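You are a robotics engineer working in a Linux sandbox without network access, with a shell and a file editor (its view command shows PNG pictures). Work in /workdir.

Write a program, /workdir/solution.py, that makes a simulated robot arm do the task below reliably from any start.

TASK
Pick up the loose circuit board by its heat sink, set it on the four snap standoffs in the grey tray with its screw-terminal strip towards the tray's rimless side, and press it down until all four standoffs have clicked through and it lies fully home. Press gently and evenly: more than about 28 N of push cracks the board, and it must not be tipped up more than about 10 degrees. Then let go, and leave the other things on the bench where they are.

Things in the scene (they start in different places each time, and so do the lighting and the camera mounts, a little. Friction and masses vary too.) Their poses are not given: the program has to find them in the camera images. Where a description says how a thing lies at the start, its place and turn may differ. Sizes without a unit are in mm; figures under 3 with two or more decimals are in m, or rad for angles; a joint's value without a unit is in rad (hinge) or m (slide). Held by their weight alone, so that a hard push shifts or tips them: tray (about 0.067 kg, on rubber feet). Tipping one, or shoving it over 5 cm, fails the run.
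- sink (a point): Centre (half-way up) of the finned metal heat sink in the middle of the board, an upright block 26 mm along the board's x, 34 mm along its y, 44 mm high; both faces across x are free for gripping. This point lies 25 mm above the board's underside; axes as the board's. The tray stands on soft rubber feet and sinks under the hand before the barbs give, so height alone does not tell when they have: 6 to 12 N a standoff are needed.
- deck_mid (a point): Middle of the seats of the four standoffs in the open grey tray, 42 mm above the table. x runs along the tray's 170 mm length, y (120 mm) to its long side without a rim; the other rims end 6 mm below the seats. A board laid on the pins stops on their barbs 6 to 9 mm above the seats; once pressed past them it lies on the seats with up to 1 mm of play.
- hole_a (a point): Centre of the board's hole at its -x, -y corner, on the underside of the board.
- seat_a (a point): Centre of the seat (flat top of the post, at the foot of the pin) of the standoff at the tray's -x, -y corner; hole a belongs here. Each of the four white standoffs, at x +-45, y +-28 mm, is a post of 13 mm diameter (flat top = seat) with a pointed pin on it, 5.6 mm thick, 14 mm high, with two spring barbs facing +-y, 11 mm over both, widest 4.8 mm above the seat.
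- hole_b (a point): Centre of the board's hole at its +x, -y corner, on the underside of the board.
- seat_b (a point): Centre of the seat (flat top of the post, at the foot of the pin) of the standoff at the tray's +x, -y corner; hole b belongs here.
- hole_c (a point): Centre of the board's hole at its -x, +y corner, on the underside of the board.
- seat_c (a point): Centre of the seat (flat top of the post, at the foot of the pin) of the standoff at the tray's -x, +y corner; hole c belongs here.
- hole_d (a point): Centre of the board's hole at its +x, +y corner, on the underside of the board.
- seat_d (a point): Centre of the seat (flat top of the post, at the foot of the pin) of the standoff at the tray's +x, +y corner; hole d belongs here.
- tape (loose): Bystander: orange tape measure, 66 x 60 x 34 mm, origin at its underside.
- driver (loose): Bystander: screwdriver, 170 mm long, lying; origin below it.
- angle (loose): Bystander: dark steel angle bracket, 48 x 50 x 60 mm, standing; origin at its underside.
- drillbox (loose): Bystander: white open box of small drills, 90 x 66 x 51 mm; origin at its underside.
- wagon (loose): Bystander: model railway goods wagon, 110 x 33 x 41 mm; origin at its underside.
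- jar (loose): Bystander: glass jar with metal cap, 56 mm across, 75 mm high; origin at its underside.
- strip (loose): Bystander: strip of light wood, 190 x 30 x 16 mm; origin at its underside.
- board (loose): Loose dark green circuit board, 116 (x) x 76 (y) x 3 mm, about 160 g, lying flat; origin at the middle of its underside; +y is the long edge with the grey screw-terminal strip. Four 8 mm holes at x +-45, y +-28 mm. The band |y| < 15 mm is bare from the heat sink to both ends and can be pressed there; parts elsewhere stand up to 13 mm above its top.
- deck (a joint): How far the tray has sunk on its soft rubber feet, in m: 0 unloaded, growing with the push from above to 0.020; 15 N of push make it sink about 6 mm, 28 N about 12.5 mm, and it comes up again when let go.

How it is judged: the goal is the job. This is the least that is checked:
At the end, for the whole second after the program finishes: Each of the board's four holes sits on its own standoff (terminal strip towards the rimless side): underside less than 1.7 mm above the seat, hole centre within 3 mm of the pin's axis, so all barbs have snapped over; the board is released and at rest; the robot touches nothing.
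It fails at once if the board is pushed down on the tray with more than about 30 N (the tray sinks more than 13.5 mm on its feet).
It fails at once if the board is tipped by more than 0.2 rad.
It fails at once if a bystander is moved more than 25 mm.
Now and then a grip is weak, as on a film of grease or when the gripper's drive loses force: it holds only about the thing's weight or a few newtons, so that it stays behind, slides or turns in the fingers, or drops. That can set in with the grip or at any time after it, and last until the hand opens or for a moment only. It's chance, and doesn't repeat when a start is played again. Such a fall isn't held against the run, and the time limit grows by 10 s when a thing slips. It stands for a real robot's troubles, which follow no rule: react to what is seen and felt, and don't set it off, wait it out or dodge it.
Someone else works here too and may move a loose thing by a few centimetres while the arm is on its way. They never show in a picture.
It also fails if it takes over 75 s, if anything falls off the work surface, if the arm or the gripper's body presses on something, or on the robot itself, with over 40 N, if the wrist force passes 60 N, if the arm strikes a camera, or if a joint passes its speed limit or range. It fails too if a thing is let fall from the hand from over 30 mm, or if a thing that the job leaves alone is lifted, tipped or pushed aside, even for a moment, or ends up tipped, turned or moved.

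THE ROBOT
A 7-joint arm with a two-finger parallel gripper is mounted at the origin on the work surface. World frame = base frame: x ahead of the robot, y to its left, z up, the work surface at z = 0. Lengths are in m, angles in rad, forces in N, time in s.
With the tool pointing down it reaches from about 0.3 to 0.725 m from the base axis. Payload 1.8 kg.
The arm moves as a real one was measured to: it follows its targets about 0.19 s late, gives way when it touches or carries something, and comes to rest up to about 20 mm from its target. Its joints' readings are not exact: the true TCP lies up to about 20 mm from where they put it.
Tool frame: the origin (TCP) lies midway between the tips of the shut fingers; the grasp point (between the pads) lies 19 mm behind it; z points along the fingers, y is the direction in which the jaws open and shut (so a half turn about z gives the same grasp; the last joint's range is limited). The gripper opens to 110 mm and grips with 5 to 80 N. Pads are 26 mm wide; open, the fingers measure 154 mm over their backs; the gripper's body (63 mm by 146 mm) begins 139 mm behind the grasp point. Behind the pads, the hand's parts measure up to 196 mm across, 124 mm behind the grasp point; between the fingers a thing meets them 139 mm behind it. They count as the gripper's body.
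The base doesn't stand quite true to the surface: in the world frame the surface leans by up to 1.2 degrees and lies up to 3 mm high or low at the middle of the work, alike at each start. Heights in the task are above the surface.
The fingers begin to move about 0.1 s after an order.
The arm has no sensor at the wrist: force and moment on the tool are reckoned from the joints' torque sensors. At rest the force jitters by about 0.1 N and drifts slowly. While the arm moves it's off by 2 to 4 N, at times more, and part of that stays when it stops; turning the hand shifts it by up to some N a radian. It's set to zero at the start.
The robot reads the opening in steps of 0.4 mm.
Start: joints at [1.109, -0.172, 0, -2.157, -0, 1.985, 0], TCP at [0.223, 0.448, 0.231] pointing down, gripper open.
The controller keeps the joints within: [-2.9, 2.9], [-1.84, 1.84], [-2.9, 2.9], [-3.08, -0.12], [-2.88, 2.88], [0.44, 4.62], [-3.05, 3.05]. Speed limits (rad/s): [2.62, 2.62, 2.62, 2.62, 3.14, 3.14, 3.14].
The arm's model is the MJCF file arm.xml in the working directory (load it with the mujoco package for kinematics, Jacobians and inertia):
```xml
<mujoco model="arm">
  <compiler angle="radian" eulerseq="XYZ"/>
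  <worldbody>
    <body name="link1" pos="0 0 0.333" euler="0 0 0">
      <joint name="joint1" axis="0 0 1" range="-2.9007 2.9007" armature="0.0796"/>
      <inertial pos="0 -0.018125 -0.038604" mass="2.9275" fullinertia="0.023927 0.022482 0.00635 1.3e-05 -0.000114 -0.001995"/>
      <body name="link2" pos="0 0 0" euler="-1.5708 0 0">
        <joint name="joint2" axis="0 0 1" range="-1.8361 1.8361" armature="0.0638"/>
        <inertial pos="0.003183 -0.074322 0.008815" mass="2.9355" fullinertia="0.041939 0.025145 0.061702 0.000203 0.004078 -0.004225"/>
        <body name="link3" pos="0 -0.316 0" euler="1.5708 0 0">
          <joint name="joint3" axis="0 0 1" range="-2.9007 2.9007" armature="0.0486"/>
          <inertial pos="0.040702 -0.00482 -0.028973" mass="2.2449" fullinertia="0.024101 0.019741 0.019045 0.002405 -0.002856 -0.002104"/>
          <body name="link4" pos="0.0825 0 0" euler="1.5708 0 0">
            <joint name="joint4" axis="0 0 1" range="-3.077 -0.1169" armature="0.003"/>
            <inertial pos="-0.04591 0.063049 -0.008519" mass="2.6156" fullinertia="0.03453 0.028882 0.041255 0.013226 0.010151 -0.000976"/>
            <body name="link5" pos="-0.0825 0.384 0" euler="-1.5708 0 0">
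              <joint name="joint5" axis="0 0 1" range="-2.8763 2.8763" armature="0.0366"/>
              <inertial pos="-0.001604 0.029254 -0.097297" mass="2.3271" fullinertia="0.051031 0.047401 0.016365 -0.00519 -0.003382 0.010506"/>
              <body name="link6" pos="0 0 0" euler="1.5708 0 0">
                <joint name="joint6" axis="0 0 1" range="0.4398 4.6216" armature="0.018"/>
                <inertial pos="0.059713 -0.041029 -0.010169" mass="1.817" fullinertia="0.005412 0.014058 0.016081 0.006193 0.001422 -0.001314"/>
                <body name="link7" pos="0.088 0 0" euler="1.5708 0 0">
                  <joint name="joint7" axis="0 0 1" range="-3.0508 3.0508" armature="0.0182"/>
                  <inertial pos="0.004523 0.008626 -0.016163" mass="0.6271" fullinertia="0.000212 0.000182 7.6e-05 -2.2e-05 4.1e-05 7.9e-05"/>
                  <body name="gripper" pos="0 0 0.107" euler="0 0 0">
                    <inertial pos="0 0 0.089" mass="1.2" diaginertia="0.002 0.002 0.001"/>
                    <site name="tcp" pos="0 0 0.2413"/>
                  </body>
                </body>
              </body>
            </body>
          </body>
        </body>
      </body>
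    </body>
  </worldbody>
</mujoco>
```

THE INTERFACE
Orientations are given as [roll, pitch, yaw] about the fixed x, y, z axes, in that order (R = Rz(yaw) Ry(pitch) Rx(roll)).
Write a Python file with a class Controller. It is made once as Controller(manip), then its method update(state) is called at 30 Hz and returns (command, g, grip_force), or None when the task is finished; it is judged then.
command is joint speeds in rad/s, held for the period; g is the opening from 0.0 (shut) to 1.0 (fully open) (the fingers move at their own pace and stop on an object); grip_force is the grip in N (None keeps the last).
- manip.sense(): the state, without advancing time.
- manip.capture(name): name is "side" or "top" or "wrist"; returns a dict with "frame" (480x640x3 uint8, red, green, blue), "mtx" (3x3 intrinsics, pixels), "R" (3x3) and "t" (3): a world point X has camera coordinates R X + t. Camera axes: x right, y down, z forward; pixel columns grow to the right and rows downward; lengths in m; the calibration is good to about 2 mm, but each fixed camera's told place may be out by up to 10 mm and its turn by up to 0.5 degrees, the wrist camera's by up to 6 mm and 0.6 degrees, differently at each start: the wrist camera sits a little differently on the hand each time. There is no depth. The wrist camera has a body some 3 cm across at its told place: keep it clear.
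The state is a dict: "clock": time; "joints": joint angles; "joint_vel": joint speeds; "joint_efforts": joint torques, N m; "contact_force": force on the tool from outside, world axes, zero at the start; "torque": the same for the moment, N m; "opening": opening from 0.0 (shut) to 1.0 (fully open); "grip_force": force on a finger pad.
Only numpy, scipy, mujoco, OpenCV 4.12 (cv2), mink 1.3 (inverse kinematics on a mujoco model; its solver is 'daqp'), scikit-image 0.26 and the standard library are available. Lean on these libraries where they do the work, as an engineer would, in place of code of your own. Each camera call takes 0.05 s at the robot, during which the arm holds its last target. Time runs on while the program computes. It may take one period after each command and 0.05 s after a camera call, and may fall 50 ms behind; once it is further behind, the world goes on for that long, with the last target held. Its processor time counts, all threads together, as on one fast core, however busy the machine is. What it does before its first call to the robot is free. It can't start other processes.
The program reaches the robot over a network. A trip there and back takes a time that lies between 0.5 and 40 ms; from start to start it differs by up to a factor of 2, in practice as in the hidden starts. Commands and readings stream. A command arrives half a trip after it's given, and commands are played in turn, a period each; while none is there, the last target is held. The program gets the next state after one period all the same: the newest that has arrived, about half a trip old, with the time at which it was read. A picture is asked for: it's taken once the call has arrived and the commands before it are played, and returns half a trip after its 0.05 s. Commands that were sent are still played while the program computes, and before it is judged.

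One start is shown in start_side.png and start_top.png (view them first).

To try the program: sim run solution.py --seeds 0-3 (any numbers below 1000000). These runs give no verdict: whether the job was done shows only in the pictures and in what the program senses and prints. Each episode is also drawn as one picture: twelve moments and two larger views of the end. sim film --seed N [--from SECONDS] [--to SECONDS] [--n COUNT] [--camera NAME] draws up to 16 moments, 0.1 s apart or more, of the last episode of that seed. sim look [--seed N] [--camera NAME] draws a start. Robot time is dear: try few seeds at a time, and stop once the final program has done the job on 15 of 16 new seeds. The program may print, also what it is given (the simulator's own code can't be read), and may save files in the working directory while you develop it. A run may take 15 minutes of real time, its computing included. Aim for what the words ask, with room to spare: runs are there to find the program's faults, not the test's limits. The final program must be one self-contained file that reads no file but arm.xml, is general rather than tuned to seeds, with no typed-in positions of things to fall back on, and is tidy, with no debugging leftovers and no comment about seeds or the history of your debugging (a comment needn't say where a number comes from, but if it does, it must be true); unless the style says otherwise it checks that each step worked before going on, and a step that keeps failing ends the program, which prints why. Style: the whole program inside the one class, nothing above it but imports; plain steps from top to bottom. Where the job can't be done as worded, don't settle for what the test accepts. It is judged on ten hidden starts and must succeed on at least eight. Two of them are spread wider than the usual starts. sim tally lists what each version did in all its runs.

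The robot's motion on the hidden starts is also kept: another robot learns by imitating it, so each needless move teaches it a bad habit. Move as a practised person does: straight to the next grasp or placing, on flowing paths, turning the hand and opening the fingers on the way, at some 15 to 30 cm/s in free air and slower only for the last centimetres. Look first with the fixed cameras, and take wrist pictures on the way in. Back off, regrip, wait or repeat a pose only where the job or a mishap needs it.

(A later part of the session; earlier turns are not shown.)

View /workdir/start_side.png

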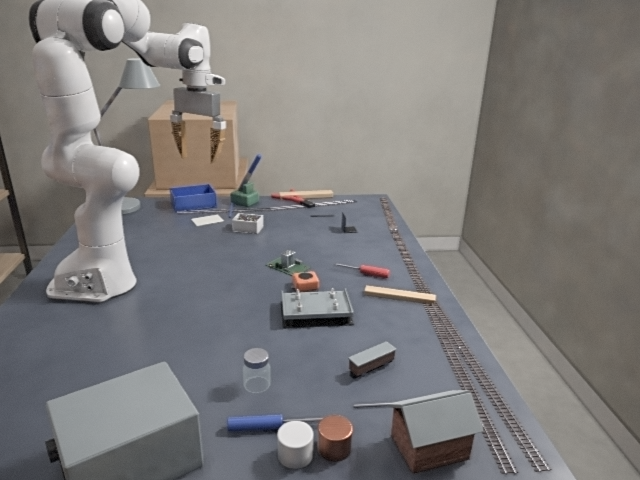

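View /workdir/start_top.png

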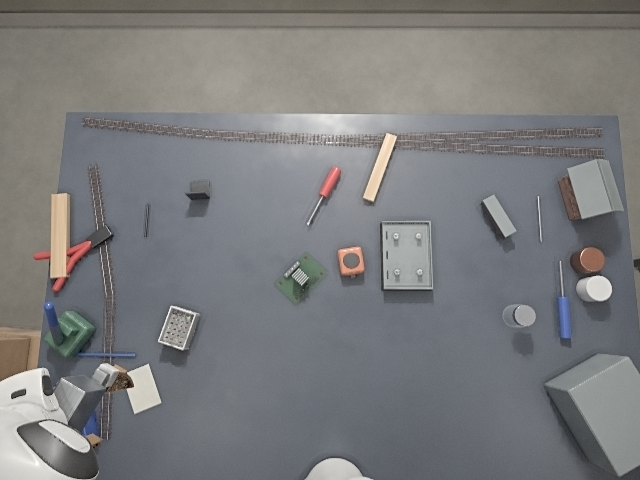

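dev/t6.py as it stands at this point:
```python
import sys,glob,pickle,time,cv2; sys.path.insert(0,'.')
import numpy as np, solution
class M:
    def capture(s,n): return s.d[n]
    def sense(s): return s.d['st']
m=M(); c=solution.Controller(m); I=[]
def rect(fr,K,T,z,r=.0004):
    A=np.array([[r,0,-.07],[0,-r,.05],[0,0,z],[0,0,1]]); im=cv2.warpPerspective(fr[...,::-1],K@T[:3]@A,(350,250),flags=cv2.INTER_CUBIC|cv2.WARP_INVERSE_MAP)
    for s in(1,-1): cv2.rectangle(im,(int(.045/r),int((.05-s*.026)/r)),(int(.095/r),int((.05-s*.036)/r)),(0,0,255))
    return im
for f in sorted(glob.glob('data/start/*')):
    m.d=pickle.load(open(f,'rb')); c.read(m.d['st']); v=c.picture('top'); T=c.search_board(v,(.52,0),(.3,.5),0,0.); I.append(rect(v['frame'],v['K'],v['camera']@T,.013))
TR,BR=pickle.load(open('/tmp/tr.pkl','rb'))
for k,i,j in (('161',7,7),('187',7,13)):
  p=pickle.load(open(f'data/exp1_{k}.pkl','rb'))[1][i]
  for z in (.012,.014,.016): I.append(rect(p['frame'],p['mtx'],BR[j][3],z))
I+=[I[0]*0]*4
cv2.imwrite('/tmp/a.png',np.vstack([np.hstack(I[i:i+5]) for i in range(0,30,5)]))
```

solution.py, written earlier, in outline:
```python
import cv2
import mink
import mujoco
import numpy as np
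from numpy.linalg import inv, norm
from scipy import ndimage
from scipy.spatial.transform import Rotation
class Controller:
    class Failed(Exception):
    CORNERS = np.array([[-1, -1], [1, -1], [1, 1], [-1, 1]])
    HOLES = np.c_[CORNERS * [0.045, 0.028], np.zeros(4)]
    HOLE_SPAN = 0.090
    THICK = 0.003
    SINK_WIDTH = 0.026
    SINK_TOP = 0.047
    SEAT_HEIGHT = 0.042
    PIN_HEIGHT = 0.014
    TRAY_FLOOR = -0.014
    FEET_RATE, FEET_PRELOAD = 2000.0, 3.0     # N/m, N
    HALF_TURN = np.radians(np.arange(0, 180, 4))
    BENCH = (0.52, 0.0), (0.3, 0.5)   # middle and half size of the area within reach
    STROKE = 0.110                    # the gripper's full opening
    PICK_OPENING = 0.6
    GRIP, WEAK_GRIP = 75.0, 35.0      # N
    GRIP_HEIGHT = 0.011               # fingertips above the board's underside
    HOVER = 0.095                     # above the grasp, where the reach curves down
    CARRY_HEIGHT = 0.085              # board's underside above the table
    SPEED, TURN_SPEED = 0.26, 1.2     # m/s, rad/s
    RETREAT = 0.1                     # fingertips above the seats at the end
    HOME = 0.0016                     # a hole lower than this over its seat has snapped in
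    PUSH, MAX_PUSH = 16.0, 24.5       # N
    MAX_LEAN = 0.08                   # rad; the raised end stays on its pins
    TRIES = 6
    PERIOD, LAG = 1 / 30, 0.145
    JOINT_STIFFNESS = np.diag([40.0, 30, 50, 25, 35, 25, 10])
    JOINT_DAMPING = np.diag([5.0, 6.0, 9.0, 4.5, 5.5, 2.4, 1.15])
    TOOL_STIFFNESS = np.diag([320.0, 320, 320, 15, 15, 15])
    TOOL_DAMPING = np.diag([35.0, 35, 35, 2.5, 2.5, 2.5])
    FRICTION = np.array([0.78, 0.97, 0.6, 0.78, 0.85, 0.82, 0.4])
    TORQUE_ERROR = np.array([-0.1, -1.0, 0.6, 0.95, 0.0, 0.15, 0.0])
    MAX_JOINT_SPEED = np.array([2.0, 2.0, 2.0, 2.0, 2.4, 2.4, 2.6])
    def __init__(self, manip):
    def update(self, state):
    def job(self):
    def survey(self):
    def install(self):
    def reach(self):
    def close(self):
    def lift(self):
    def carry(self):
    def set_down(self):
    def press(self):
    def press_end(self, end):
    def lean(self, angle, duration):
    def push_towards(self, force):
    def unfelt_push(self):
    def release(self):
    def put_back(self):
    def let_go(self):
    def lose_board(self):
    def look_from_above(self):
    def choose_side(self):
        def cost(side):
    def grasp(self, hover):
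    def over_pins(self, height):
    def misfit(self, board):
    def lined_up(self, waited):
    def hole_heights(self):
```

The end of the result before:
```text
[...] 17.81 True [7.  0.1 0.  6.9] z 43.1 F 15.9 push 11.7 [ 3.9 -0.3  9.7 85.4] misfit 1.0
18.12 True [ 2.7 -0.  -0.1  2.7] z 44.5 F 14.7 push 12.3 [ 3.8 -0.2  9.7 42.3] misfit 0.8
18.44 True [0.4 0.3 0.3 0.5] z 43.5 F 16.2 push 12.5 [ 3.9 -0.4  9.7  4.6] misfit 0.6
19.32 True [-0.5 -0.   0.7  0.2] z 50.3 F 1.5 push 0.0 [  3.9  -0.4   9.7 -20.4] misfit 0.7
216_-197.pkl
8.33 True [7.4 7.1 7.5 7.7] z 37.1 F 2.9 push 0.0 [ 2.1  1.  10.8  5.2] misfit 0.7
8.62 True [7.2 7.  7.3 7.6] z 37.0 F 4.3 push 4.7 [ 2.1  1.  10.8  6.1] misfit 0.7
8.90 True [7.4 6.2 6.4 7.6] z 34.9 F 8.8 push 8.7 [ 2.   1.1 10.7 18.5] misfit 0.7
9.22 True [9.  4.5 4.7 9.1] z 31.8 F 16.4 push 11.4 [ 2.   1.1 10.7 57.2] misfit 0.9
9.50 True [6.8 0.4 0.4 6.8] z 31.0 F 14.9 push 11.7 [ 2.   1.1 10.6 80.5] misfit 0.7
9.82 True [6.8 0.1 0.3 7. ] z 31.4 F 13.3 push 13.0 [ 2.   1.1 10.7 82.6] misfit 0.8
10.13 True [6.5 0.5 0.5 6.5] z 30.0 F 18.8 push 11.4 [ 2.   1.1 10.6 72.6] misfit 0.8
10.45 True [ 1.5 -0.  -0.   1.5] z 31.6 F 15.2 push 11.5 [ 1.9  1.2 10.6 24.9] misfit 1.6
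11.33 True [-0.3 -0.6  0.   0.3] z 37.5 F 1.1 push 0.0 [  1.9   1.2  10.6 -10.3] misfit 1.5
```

```bash
cd /workdir && export OMP_NUM_THREADS=1; python dev/show.py -260_259 f 0 13; python dev/show.py -260_259 l 0 13 8; python dev/show.py -260_259 p 2.5 13 2
```

View /tmp/a.png

```text
1 1.59 tray 0.04 166 279 [444.  247.5  54.9   0.7  -1.4 -22.2] in hand [  14.9  159.8  148.4 -179.4    1.6]
2 1.94 tray 0.04 186 336 [441.3 242.7  59.2   1.4  -0.8 -22.1] in hand [  67.5   98.7  130.3 -178.9    0.9]
3 3.39 board 0.008 26 95 [ 535.6 -275.5   -3.1    0.3   -0.1   -3.2] in hand [-134.2   81.4  129.9 -179.7    0.4]
4 3.74 board 0.008 24 121 [ 532.7 -272.7    3.9   -0.1    0.3   -2.3] in hand [ -56.7   25.9  110.7 -180.    -0.3]
5 4.09 board 0.008 18 132 [ 528.9 -273.1   -0.4    0.1   -0.1   -4.3] in hand [ -14.1   -4.5  106.9 -179.8    0.1]
6 4.44 board 0.008 28 133 [ 528.7 -275.    -0.5   -0.8    0.    -2.5] in hand [-14.3  -6.3 106.6 179.3  -0.1]
7 4.80 board 0.008 22 134 [ 528.4 -272.8   -0.2   -0.4   -0.6   -4.5] in hand [-12.2  -6.8 106.3 179.8   0.6]
8 5.15 board 0.008 29 133 [ 528.6 -274.9   -0.4   -0.8   -0.1   -2.5] in hand [-14.2  -6.4 106.5 179.3   0.1]
10 9.88 board 0.008 48 192 [ 524.4 -270.8   -3.1    0.2    0.1   -1.8] in hand [ 95.5  59.4 137.6 180.    0.2]
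10 9.88 board 0.016 125 192 [ 523.8 -288.4   -2.6   -0.3    0.8   -2. ] in hand [ 78.5  63.8 137.  179.5  -0.4]
11 10.23 board 0.008 157 187 [ 527.5 -289.5   -0.9   -0.7    0.7   -2.2] in hand [  4.6  27.4 115.3 179.   -0.4]
12 10.58 board 0.008 129 129 [ 527.2 -290.8   -2.4   -0.3   -0.3   -2.2] in hand [ -6.9   4.   89.1 179.7   0.9]
13 10.93 board 0.008 100 100 [ 527.3 -288.7   -2.9   -0.4   -0.4   -2.1] in hand [ -1.    1.2  37.4 179.9   1. ]
14 11.38 board 0.004 104 104 [ 527.2 -287.4   -1.    -1.2   -0.5   -1.9] in hand [  4.1  -0.3   9.6 179.4   0.4]
15 11.87 board 0.004 104 104 [ 527.  -286.9   11.1   -1.5   -0.5   -1.8] in hand [  4.1  -0.4   9.4 179.    0.4]
16 12.22 board 0.004 104 104 [ 528.4 -283.3   65.6   -1.5   -0.5   -1.6] in hand [  4.   -0.4   9.5 179.1   0.3]
17 12.57 board 0.004 104 104 [ 518.3 -231.1   81.1   -1.2   -0.3   -3.7] in hand [  4.   -0.3   9.6 179.3   0.3]
18 12.92 board 0.004 104 104 [ 500.6 -140.5   80.4   -0.9   -0.2   -7.4] in hand [  4.   -0.3   9.6 179.3   0.3]
0.10 ['survey', 'survey'] [222.4 447.  229.9] e [-0.1  0.  -0. ] F [ 0.1 -0.1 -0. ] push 0.0 op 109.9 g 0 cpu 317
0.68 ['install', 'reach'] [222.8 446.6 230.2] e [0.1 0.  0.3] F [ 0.1  0.2 -0.7] push 0.0 op 109.9 g 0 cpu 0
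0.94 ['install', 'reach'] [233.3 425.6 227.7] e [ 1.8 -0.8  1.3] F [ 0.4  2.9 -2. ] push 0.0 op 109.9 g 0 cpu 1
1.21 ['install', 'reach'] [256.3 371.4 217.6] e [ 0.5 -0.1  0.9] F [ 0.4  1.9 -1.4] push 0.0 op 109.9 g 0 cpu 1
1.48 ['install', 'reach'] [283.5 307.9 206.4] e [-0.1 -0.9  0.7] F [-0.9  0.2 -1.5] push 0.0 op 109.9 g 0 cpu 0
1.79 ['install', 'reach'] [315.2 234.3 193.5] e [-1.2 -0.2  0.7] F [ 1.2  0.5 -1.2] push 0.0 op 109.9 g 0 cpu 0
2.11 ['install', 'reach'] [348.3 159.9 179.4] e [-1.  -0.3 -0.2] F [ 0.2  2.6 -3.8] push 0.0 op 109.9 g 0 cpu 1
2.38 ['install', 'reach'] [376.   96.6 168.1] e [-1.  -0.9 -0.6] F [ 1.8  2.2 -0.6] push 0.0 op 109.9 g 0 cpu 0
2.64 ['install', 'reach'] [403.2  34.3 156.5] e [-1.5 -0.6 -1.2] F [ 0.7  0.7 -0.6] push 0.0 op 109.9 g 0 cpu 0
2.91 ['install', 'reach'] [430.8 -28.4 145.4] e [-1.5 -0.8 -1.3] F [ 0.4  2.7 -1.1] push 0.0 op 109.9 g 0 cpu 0
3.17 ['install', 'reach'] [458.2 -91.5 134.1] e [-1.8 -1.2 -1.6] F [ 1.4  2.3 -2. ] push 0.0 op 109.9 g 0 cpu 0
3.49 ['install', 'reach'] [ 489.9 -167.5  120.8] e [-3.  -2.9 -1.9] F [-0.5  0.8 -0.9] push 0.0 op 66.1 g 0 cpu 0
3.81 ['install', 'reach'] [ 523.  -236.3  111.1] e [-0.5 -2.3  0.6] F [ 1.6  1.5 -2.1] push 0.0 op 66.1 g 0 cpu 2
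4.12 ['install', 'reach'] [ 535.9 -260.9  106. ] e [ 1.  -1.2 -0.1] F [ 0.9  0.5 -0.9] push 0.0 op 66.1 g 0 cpu 0
4.44 ['install', 'reach'] [ 536.  -260.9  106. ] e [ 1.  -0.9 -0. ] F [-0.2  2.1 -0.3] push 0.0 op 66.1 g 0 cpu 42
4.71 ['reach', 'look'] [ 536.  -260.9  106. ] e [ 1.  -0.9  0. ] F [ 0.2  2.1 -0.5] push 0.0 op 66.1 g 0 cpu 0
5.03 ['install', 'reach'] [ 536.  -260.9  106. ] e [ 1.  -0.9  0. ] F [-0.1  2.  -0.5] push 0.0 op 66.1 g 0 cpu 0
5.35 ['look_from_above', 'wait'] [ 536.1 -261.   106.6] e [ 1.1 -1.   0.4] F [ 0.   1.4 -1.1] push 0.0 op 66.1 g 0 cpu 0
5.62 ['look_from_above', 'wait'] [ 536.3 -261.   130.7] e [ 1.3 -1.   2.6] F [ 0.3  0.6 -2. ] push 0.0 op 66.1 g 0 cpu 0
5.88 ['look_from_above', 'wait'] [ 536.2 -260.8  180.3] e [ 1.2 -0.8  0.7] F [-0.4  3.  -0.6] push 0.0 op 66.1 g 0 cpu 1
6.15 ['look_from_above', 'wait'] [ 529.6 -269.5  201.6] e [ 1.4 -3.   1.7] F [ 1.8  1.6 -0.9] push 0.0 op 66.1 g 0 cpu 0
6.42 ['look_from_above', 'wait'] [ 492.6 -303.1  199.4] e [-0.7 -2.8 -0.6] F [ 1.6  2.2 -2.2] push 0.0 op 66.1 g 0 cpu 0
6.68 ['look_from_above', 'wait'] [ 442.9 -350.4  199.3] e [-0.9 -2.2 -0.7] F [ 1.   2.9 -2.6] push 0.0 op 66.1 g 0 cpu 0
6.95 ['look_from_above', 'wait'] [ 392.3 -397.9  199.6] e [-1.6 -1.5 -0.4] F [ 2.2  3.5 -3. ] push 0.0 op 66.1 g 0 cpu 0
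7.22 ['look_from_above', 'wait'] [ 342.4 -445.2  198.7] e [-1.6 -0.5 -1.3] F [ 1.4  1.3 -0. ] push 0.0 op 66.1 g 0 cpu 1
7.48 ['look_from_above', 'wait'] [ 293.3 -493.6  199.1] e [-0.9 -0.8 -0.9] F [ 0.8  0.8 -1.4] push 0.0 op 66.1 g 0 cpu 0
7.75 ['look_from_above', 'wait'] [ 255.2 -530.7  199.5] e [ 1.7  1.3 -0.5] F [ 0.5  0.4 -3.1] push 0.0 op 66.1 g 0 cpu 0
8.02 ['look_from_above', 'wait'] [ 244.9 -542.   199.7] e [ 3.2  1.4 -0.3] F [-0.4  1.8 -2.6] push 0.0 op 66.1 g 0 cpu 0
8.47 ['install', 'reach'] [ 244.7 -542.2  199.7] e [ 3.   1.3 -0.3] F [-1.2  1.8 -3. ] push 0.0 op 66.1 g 0 cpu 1
8.73 ['install', 'reach'] [ 257.1 -532.1  196.8] e [ 6.2  2.5 -0.3] F [ 1.6 -0.4 -2.4] push 0.0 op 66.1 g 0 cpu 1
9.00 ['install', 'reach'] [ 294.1 -496.3  184.6] e [ 5.9  2.2 -0.5] F [ 0.7  0.  -0.8] push 0.0 op 66.1 g 0 cpu 1
9.27 ['install', 'reach'] [ 342.  -448.3  168.5] e [ 5.3  3.4 -1. ] F [ 0.7  0.5 -1.2] push 0.0 op 66.1 g 0 cpu 0
9.53 ['install', 'reach'] [ 388.5 -400.   153.1] e [ 3.2  4.7 -0.9] F [-0.3  2.2 -1.5] push 0.0 op 66.1 g 0 cpu 0
9.80 ['reach', 'look'] [ 435.6 -352.6  136.8] e [ 1.7  5.2 -1.6] F [ 1.7  0.8 -1.8] push 0.0 op 66.1 g 0 cpu 0
10.12 ['install', 'reach'] [ 490.5 -298.6  118.2] e [-0.8  4.  -1.7] F [ 2.1  2.1 -1.5] push 0.0 op 66.1 g 0 cpu 0
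10.43 ['install', 'reach'] [ 522.  -281.7   97.4] e [-0.9  4.2 -1.9] F [0.  3.4 0.4] push 0.0 op 66.1 g 0 cpu 0
10.75 ['install', 'reach'] [ 526.1 -287.3   55.2] e [ 0.3  1.2 -1.1] F [ 0.2  2.  -2.8] push 0.0 op 66.1 g 0 cpu 0
11.07 ['install', 'close'] [ 525.7 -290.8   14.3] e [-1.3 -0.6 -0.3] F [ 0.5  1.  -1.7] push 0.0 op 66.1 g 0 cpu 0
11.38 ['install', 'lift'] [ 527.5 -291.2    8.7] e [ 0.3 -2.6  0.4] F [ 1.7  2.5 -2.7] push 0.0 op 23.5 g 75 cpu 7
11.65 ['install', 'lift'] [ 528.  -291.3    9.8] e [ 0.7 -2.8  0.5] F [ 1.2  1.9 -4.8] push 0.0 op 23.5 g 75 cpu 0
11.97 ['install', 'carry'] [ 527.1 -290.7   43. ] e [-0.1 -2.1 -0.5] F [ 1.2  1.1 -3.6] push 0.0 op 23.5 g 75 cpu 0
12.28 ['install', 'carry'] [ 528.4 -278.    87.5] e [ 3.3 -0.4  0.4] F [ 1.8  0.4 -3.8] push 0.0 op 23.5 g 75 cpu 0
12.60 ['install', 'carry'] [ 513.9 -213.1   89.6] e [ 0.7  1.9 -2.1] F [-0.1 -0.3 -4.3] push 0.0 op 23.5 g 75 cpu 0
12.92 ['install', 'carry'] [ 497.8 -131.3   90.3] e [-0.   2.8 -1.5] F [-0.   1.5 -3.4] push 0.0 op 23.5 g 75 cpu 8
```

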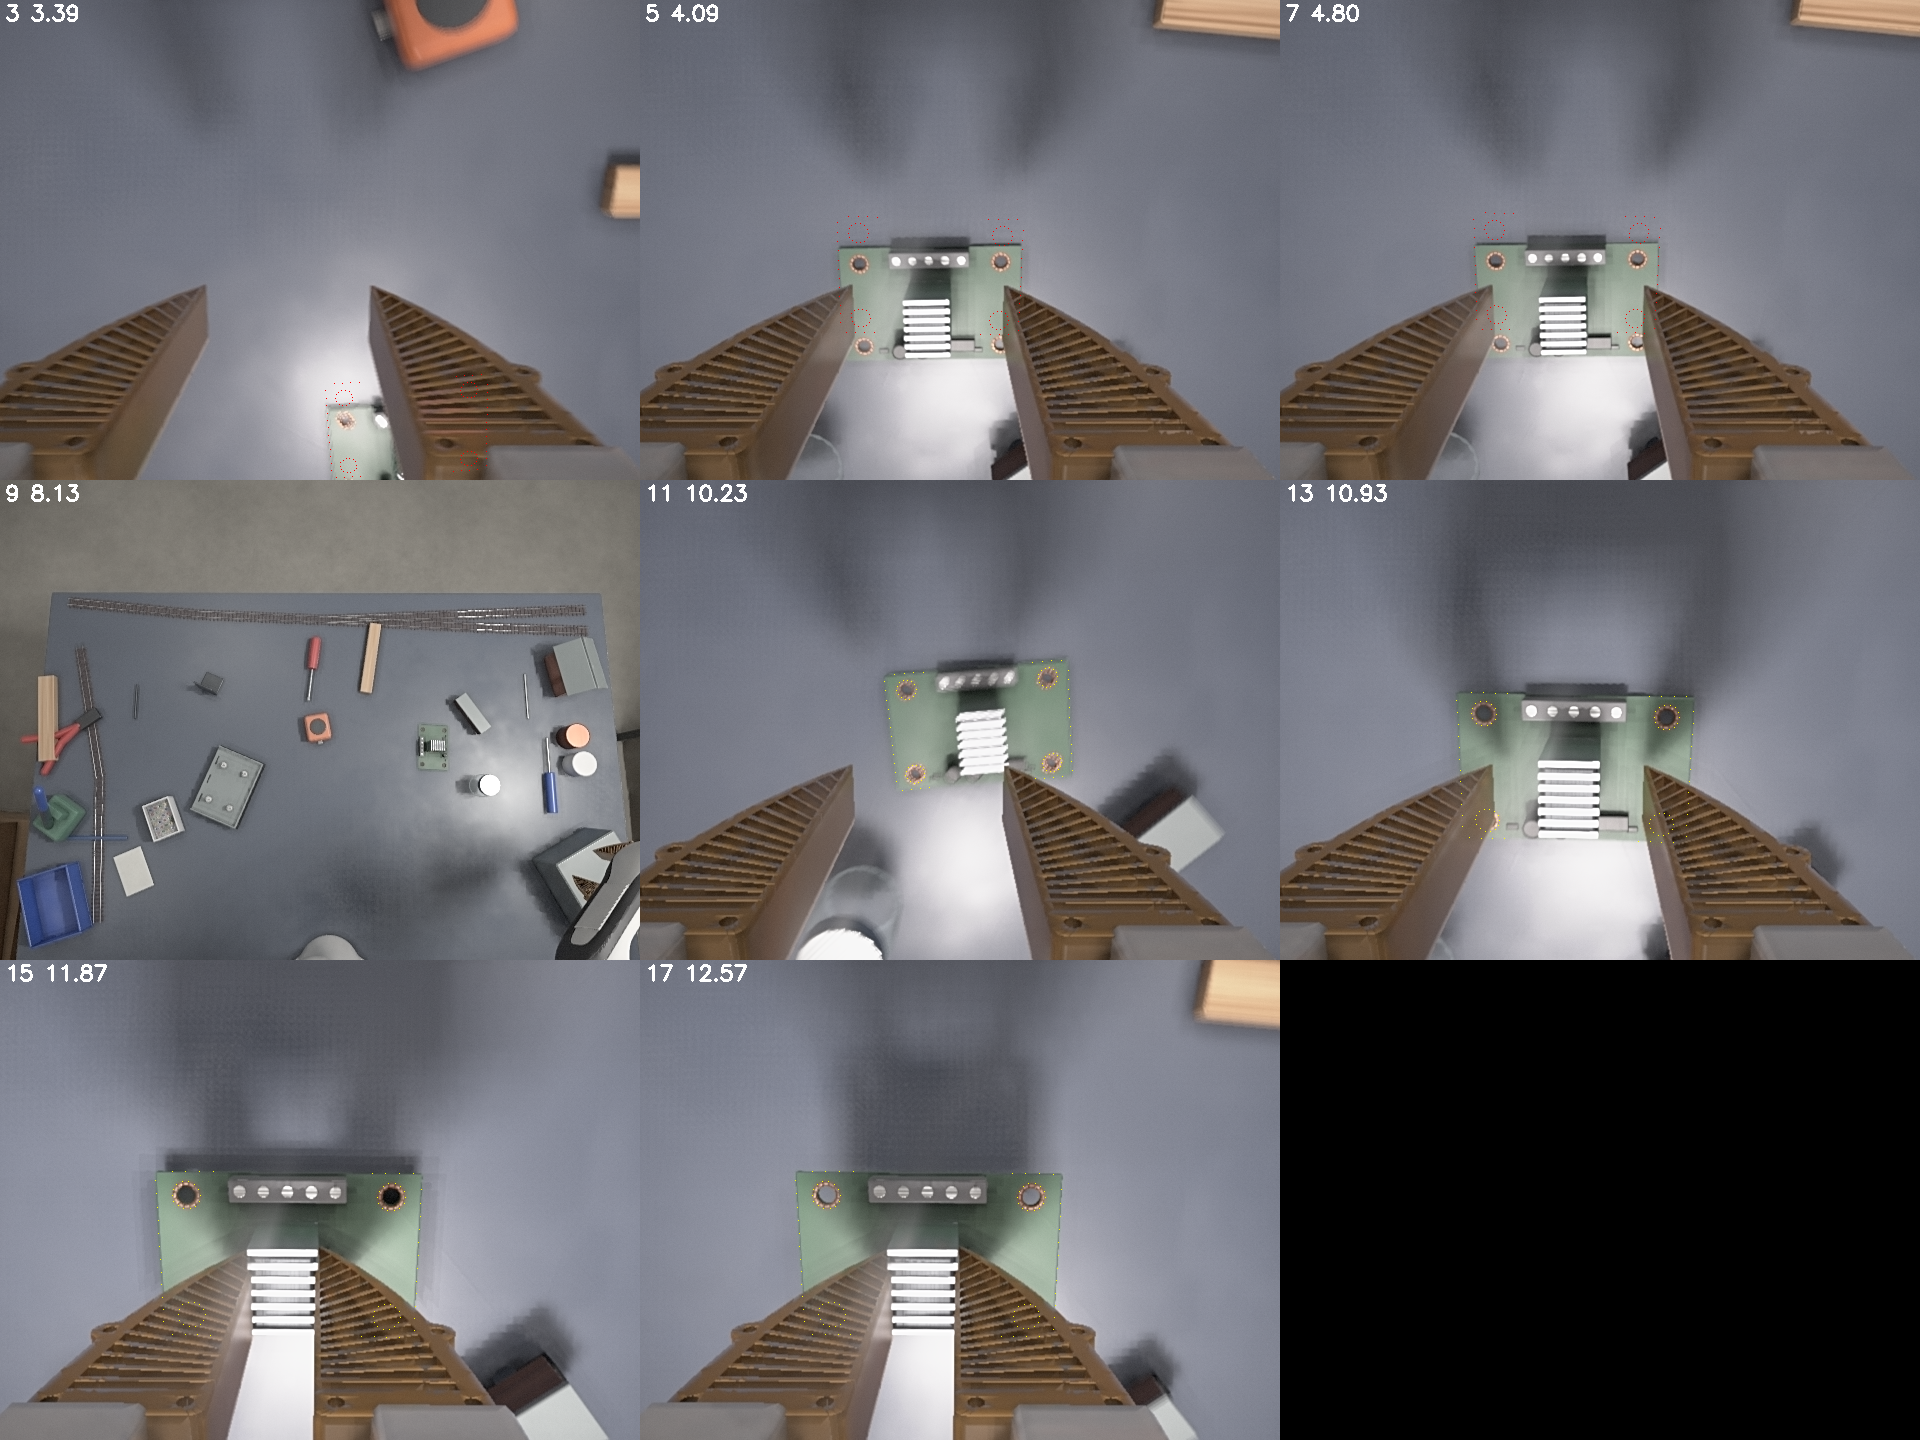

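```bash
cd /workdir && export OMP_NUM_THREADS=1; cat dev/t5.py; cat > dev/t6.py <<'E'
import sys,pickle,glob,numpy as np,cv2
sys.path.insert(0,'.'); import solution
np.set_printoptions(precision=2,suppress=True,linewidth=220); inv=np.linalg.inv
c=solution.Controller(None)
def template(x, y):
    inside = (x < 0.058) & (y < 0.038)
    bare = inside * np.where(x > 0.026, 1.0, 0.2)
    around = (x < 0.070) & (y < 0.050) & ~inside
    return bare / bare.sum() - around / around.sum()
V=[lambda r,g,b:np.clip(((g - np.maximum(r, b)) / (g + 20) - 0.03) / 0.08, -0.5, 0.5),
   lambda r,g,b:np.clip(((g - np.maximum(r, b)) - 3) / 7, -0.5, 0.5),
   lambda r,g,b:np.clip(((g - np.maximum(r, b)) - 2) / 6, -0.5, 0.5),
   lambda r,g,b:np.clip(((g - .4*r-.6*b) - 4) / 8, -0.5, 0.5)]
rows=[];top=[]
for f in glob.glob('data/run_*')+glob.glob('data/old/run_*'):
    L,P,F,M,M0=pickle.load(open(f,'rb'))
    tc=[l['st']['clock'] for l in L if 'close' in l['step']][0]
    ok=[x for x in F[1:] if x[1]=='board' and x[5]>.8*x[6] and x[5]>55 and P[x[0]]['t']<tc]
    T=inv(P[ok[-1][0]]['camera'])@ok[-1][4]
    for i,p in enumerate(P):
        if p['t']>tc: break
        w=p['name']=='wrist'
        if w and not any(x[0]==i and x[1]=='board' for x in F[1:]): continue
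        r,g,b=(ch.astype(np.float32) for ch in cv2.split(cv2.blur(p['frame'],(3,3))))
        o=[]
        for v in V:
            ev=v(r,g,b)*(1-p['hidden'])
            s,G=c.match(p,ev,T[:2,3]+.01,(.14,.14),0,c.yaw(T)+np.radians(np.arange(-20,21,5)+2),.085,template) if w else c.match(p,ev,*c.BENCH,0,c.HALF_TURN,.085,template)
            o+=[s,np.linalg.norm((G-T)[:2,3])*1e3]
        if not w: top.append(o)
        elif o[0]<.5 or max(o[1::2])>14: print(f[-14:],i,'%.1f'%p['t'],np.array(o))
        if w: rows.append(o)
print(np.median(rows,0),len(rows)); print(np.array(top))
E
python dev/t6.py
```

```text
import sys,glob,pickle,time,cv2; sys.path.insert(0,'.')
import numpy as np, solution
np.set_printoptions(precision=2,suppress=True,linewidth=200)
class M:
    def capture(s,n): return s.d[n]
    def sense(s): return s.d['st']
m=M(); c=solution.Controller(m); I=[]
mm=cv2.minMaxLoc
V=[]
for f in sorted(glob.glob('data/start/*')):
    m.d=pickle.load(open(f,'rb')); c.read(m.d['st']); V.append(c.picture('top'))
if len(sys.argv)>1: V=[pickle.load(open(f,'rb'))[1][0] for f in glob.glob('data/run_*')]
for v in V:
  for fn,a in ((c.survey_board,()),(c.survey_tray,())):
    S=[]; cv2.minMaxLoc=lambda a:(S.append(a.copy()),mm(a))[1]; t=time.process_time()
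    T=fn(v); cv2.minMaxLoc=mm;t=time.process_time()-t
    A=np.array(S).max(0); _,s,_,at=mm(A); cv2.circle(A,at,20,0,-1); _,s2,_,at2=mm(A); print(T[:2,3],'%4.0f'%np.degrees(c.yaw(T)),"%.2f"%s,'2nd %.2f t %.2f'%(s2,t),end=' | ')
  print()
un_-115_84.pkl 7 4.4 [0.49 2.83 0.5  2.83 0.5  2.83 0.51 2.83]
n_-260_259.pkl 3 3.4 [ 0.2  77.88  0.2  77.88  0.21  8.06  0.23  8.06]
n_-260_259.pkl 4 3.7 [0.26 2.83 0.39 5.1  0.41 5.1  0.43 5.1 ]
n_-260_259.pkl 5 4.1 [0.37 2.24 0.46 4.47 0.48 4.47 0.5  4.47]
n_-260_259.pkl 6 4.4 [0.39 2.24 0.46 2.24 0.47 4.47 0.5  1.41]
n_-260_259.pkl 7 4.8 [0.39 2.24 0.47 2.24 0.47 2.24 0.5  1.41]
n_-260_259.pkl 8 5.2 [0.39 2.24 0.47 2.24 0.48 4.47 0.5  1.41]
n_-260_259.pkl 13 10.9 [0.44 2.24 0.49 2.24 0.5  2.83 0.5  2.83]
n_-131_114.pkl 1 2.7 [ 0.18 93.35  0.2  93.35  0.19 93.35  0.21 93.35]
n_-131_114.pkl 2 3.0 [ 0.41 11.18  0.48 11.18  0.5  11.18  0.48 11.05]
n_-131_114.pkl 7 4.8 [0.45 2.83 0.47 2.83 0.48 2.83 0.48 2.83]
n_216_-197.pkl 1 1.2 [ 0.13 70.26  0.13 70.26  0.13 70.26  0.13 70.26]
n_216_-197.pkl 2 1.6 [ 0.17 33.53  0.17 33.53  0.17 33.53  0.17 30.68]
n_216_-197.pkl 3 1.9 [0.39 2.24 0.39 2.24 0.39 2.24 0.41 2.24]
n_102_-100.pkl 1 1.9 [0.42 4.47 0.41 4.47 0.42 4.47 0.43 4.47]
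n_102_-100.pkl 5 3.4 [0.49 1.41 0.49 1.41 0.49 1.41 0.51 1.41]
un_-52_228.pkl 1 2.6 [0.39 5.39 0.39 5.39 0.4  5.39 0.41 5.39]
n_-103_207.pkl 1 2.7 [0.37 5.39 0.36 5.39 0.38 5.39 0.39 5.39]
n_-103_207.pkl 6 4.5 [0.46 2.24 0.46 2.24 0.47 2.24 0.47 2.24]
n_187_-122.pkl 1 1.7 [0.48 8.06 0.48 8.06 0.49 8.06 0.5  8.06]
n_259_-137.pkl 6 3.5 [0.42 2.24 0.42 4.47 0.43 2.24 0.44 2.24]
n_142_-206.pkl 3 2.2 [0.48 8.06 0.48 8.06 0.48 8.06 0.49 8.06]
n_-169_133.pkl 1 2.9 [ 0.45 30.08  0.44 30.08  0.45 30.08  0.48 30.08]
n_-131_114.pkl 1 2.7 [ 0.19 42.45  0.19 72.14  0.2  42.45  0.21 67.9 ]
n_-131_114.pkl 2 3.0 [ 0.41 11.18  0.48 11.18  0.5  11.18  0.48 11.05]
n_-131_114.pkl 7 4.8 [0.45 2.83 0.47 2.83 0.48 2.83 0.48 2.83]
n_151_-163.pkl 2 2.4 [0.44 7.28 0.44 7.28 0.45 7.28 0.46 7.28]
n_151_-163.pkl 5 3.5 [0.47 1.41 0.47 1.41 0.47 1.41 0.48 1.41]
n_-131_231.pkl 1 2.7 [0.4  8.94 0.4  8.94 0.4  8.94 0.42 8.06]
un_-94_111.pkl 2 2.5 [ 0.22 72.78  0.22 72.78  0.22 72.78  0.22 72.78]
un_-94_111.pkl 3 2.9 [0.25 9.43 0.25 9.43 0.25 9.43 0.27 9.43]
un_-94_111.pkl 7 4.3 [0.48 2.83 0.48 2.83 0.49 2.83 0.5  2.83]
n_160_-290.pkl 2 2.4 [ 0.54 14.04  0.54 14.04  0.54 14.04  0.57 14.56]
n_160_-290.pkl 6 3.8 [0.44 2.24 0.44 2.24 0.44 2.24 0.46 2.24]
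un_199_-91.pkl 1 1.4 [0.4  8.94 0.41 8.94 0.42 8.94 0.44 8.94]
un_199_-91.pkl 6 3.1 [0.47 2.24 0.47 2.24 0.47 2.24 0.48 2.24]
n_-146_244.pkl 1 3.1 [0.42 5.1  0.42 5.1  0.43 5.1  0.44 5.1 ]
n_-146_244.pkl 5 4.5 [0.49 2.24 0.49 2.24 0.49 2.24 0.51 2.24]
n_216_-197.pkl 1 1.2 [ 0.13 70.26  0.13 70.26  0.13 70.26  0.13 70.26]
n_216_-197.pkl 2 1.6 [ 0.17 33.53  0.17 33.53  0.17 33.53  0.17 30.68]
n_216_-197.pkl 3 1.9 [0.39 2.24 0.39 2.24 0.39 2.24 0.41 2.24]
un_-65_253.pkl 2 3.0 [0.45 2.24 0.45 2.24 0.45 2.24 0.46 2.24]
un_-65_253.pkl 6 4.4 [0.48 2.24 0.47 2.24 0.48 2.24 0.49 5.1 ]
n_259_-211.pkl 1 1.5 [0.43 8.94 0.44 8.94 0.43 8.94 0.45 8.94]
n_259_-211.pkl 5 2.9 [0.47 1.41 0.47 1.41 0.47 1.41 0.49 4.12]
[0.55 2.83 0.55 2.83 0.56 2.83 0.57 2.83] 125
[[ 0.8  35.57  0.85 35.57  0.87 35.57  0.82 35.57]
 [ 0.74 29.67  0.83 29.67  0.85 29.67  0.78 29.67]
 [ 0.74 29.67  0.83 29.67  0.85 29.67  0.78 29.67]
 [ 0.82 37.19  0.86 35.98  0.86 37.19  0.79 37.19]
 [ 0.81 31.09  0.84 31.09  0.85 31.09  0.78 29.45]
 [ 0.79 20.84  0.82 20.84  0.82 20.84  0.79 20.84]
 [ 0.84 20.68  0.87 20.68  0.87 20.68  0.79 20.68]
 [ 0.84 15.3   0.86 15.3   0.86 15.3   0.79 15.3 ]
 [ 0.81 10.18  0.84 10.18  0.83 10.18  0.76 10.18]
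 [ 0.79 29.28  0.8  29.28  0.79 29.28  0.73 29.28]
 [ 0.84 24.6   0.86 24.6   0.85 24.6   0.77 26.05]
 [ 0.79 39.58  0.82 39.58  0.81 39.58  0.77 39.58]
 [ 0.8  15.99  0.83 15.99  0.83 15.99  0.76 18.61]
 [ 0.82 37.18  0.86 35.96  0.86 37.18  0.79 37.18]
 [ 0.76 17.56  0.79 17.56  0.81 17.56  0.76 17.56]
 [ 0.81 52.44  0.84 52.44  0.86 52.44  0.79 52.44]
 [ 0.86 18.96  0.87 18.96  0.88 18.96  0.81 18.96]
 [ 0.82 31.1   0.83 31.1   0.81 31.1   0.76 31.1 ]
 [ 0.81 17.58  0.83 17.58  0.81 17.58  0.74 19.63]
 [ 0.79 25.98  0.84 25.98  0.83 25.98  0.79 25.98]
 [ 0.81 31.08  0.84 31.08  0.85 31.08  0.78 29.43]
 [ 0.8  32.21  0.83 32.21  0.83 32.21  0.78 32.21]
 [ 0.81 18.72  0.83 18.72  0.82 17.48  0.75 17.48]]
```

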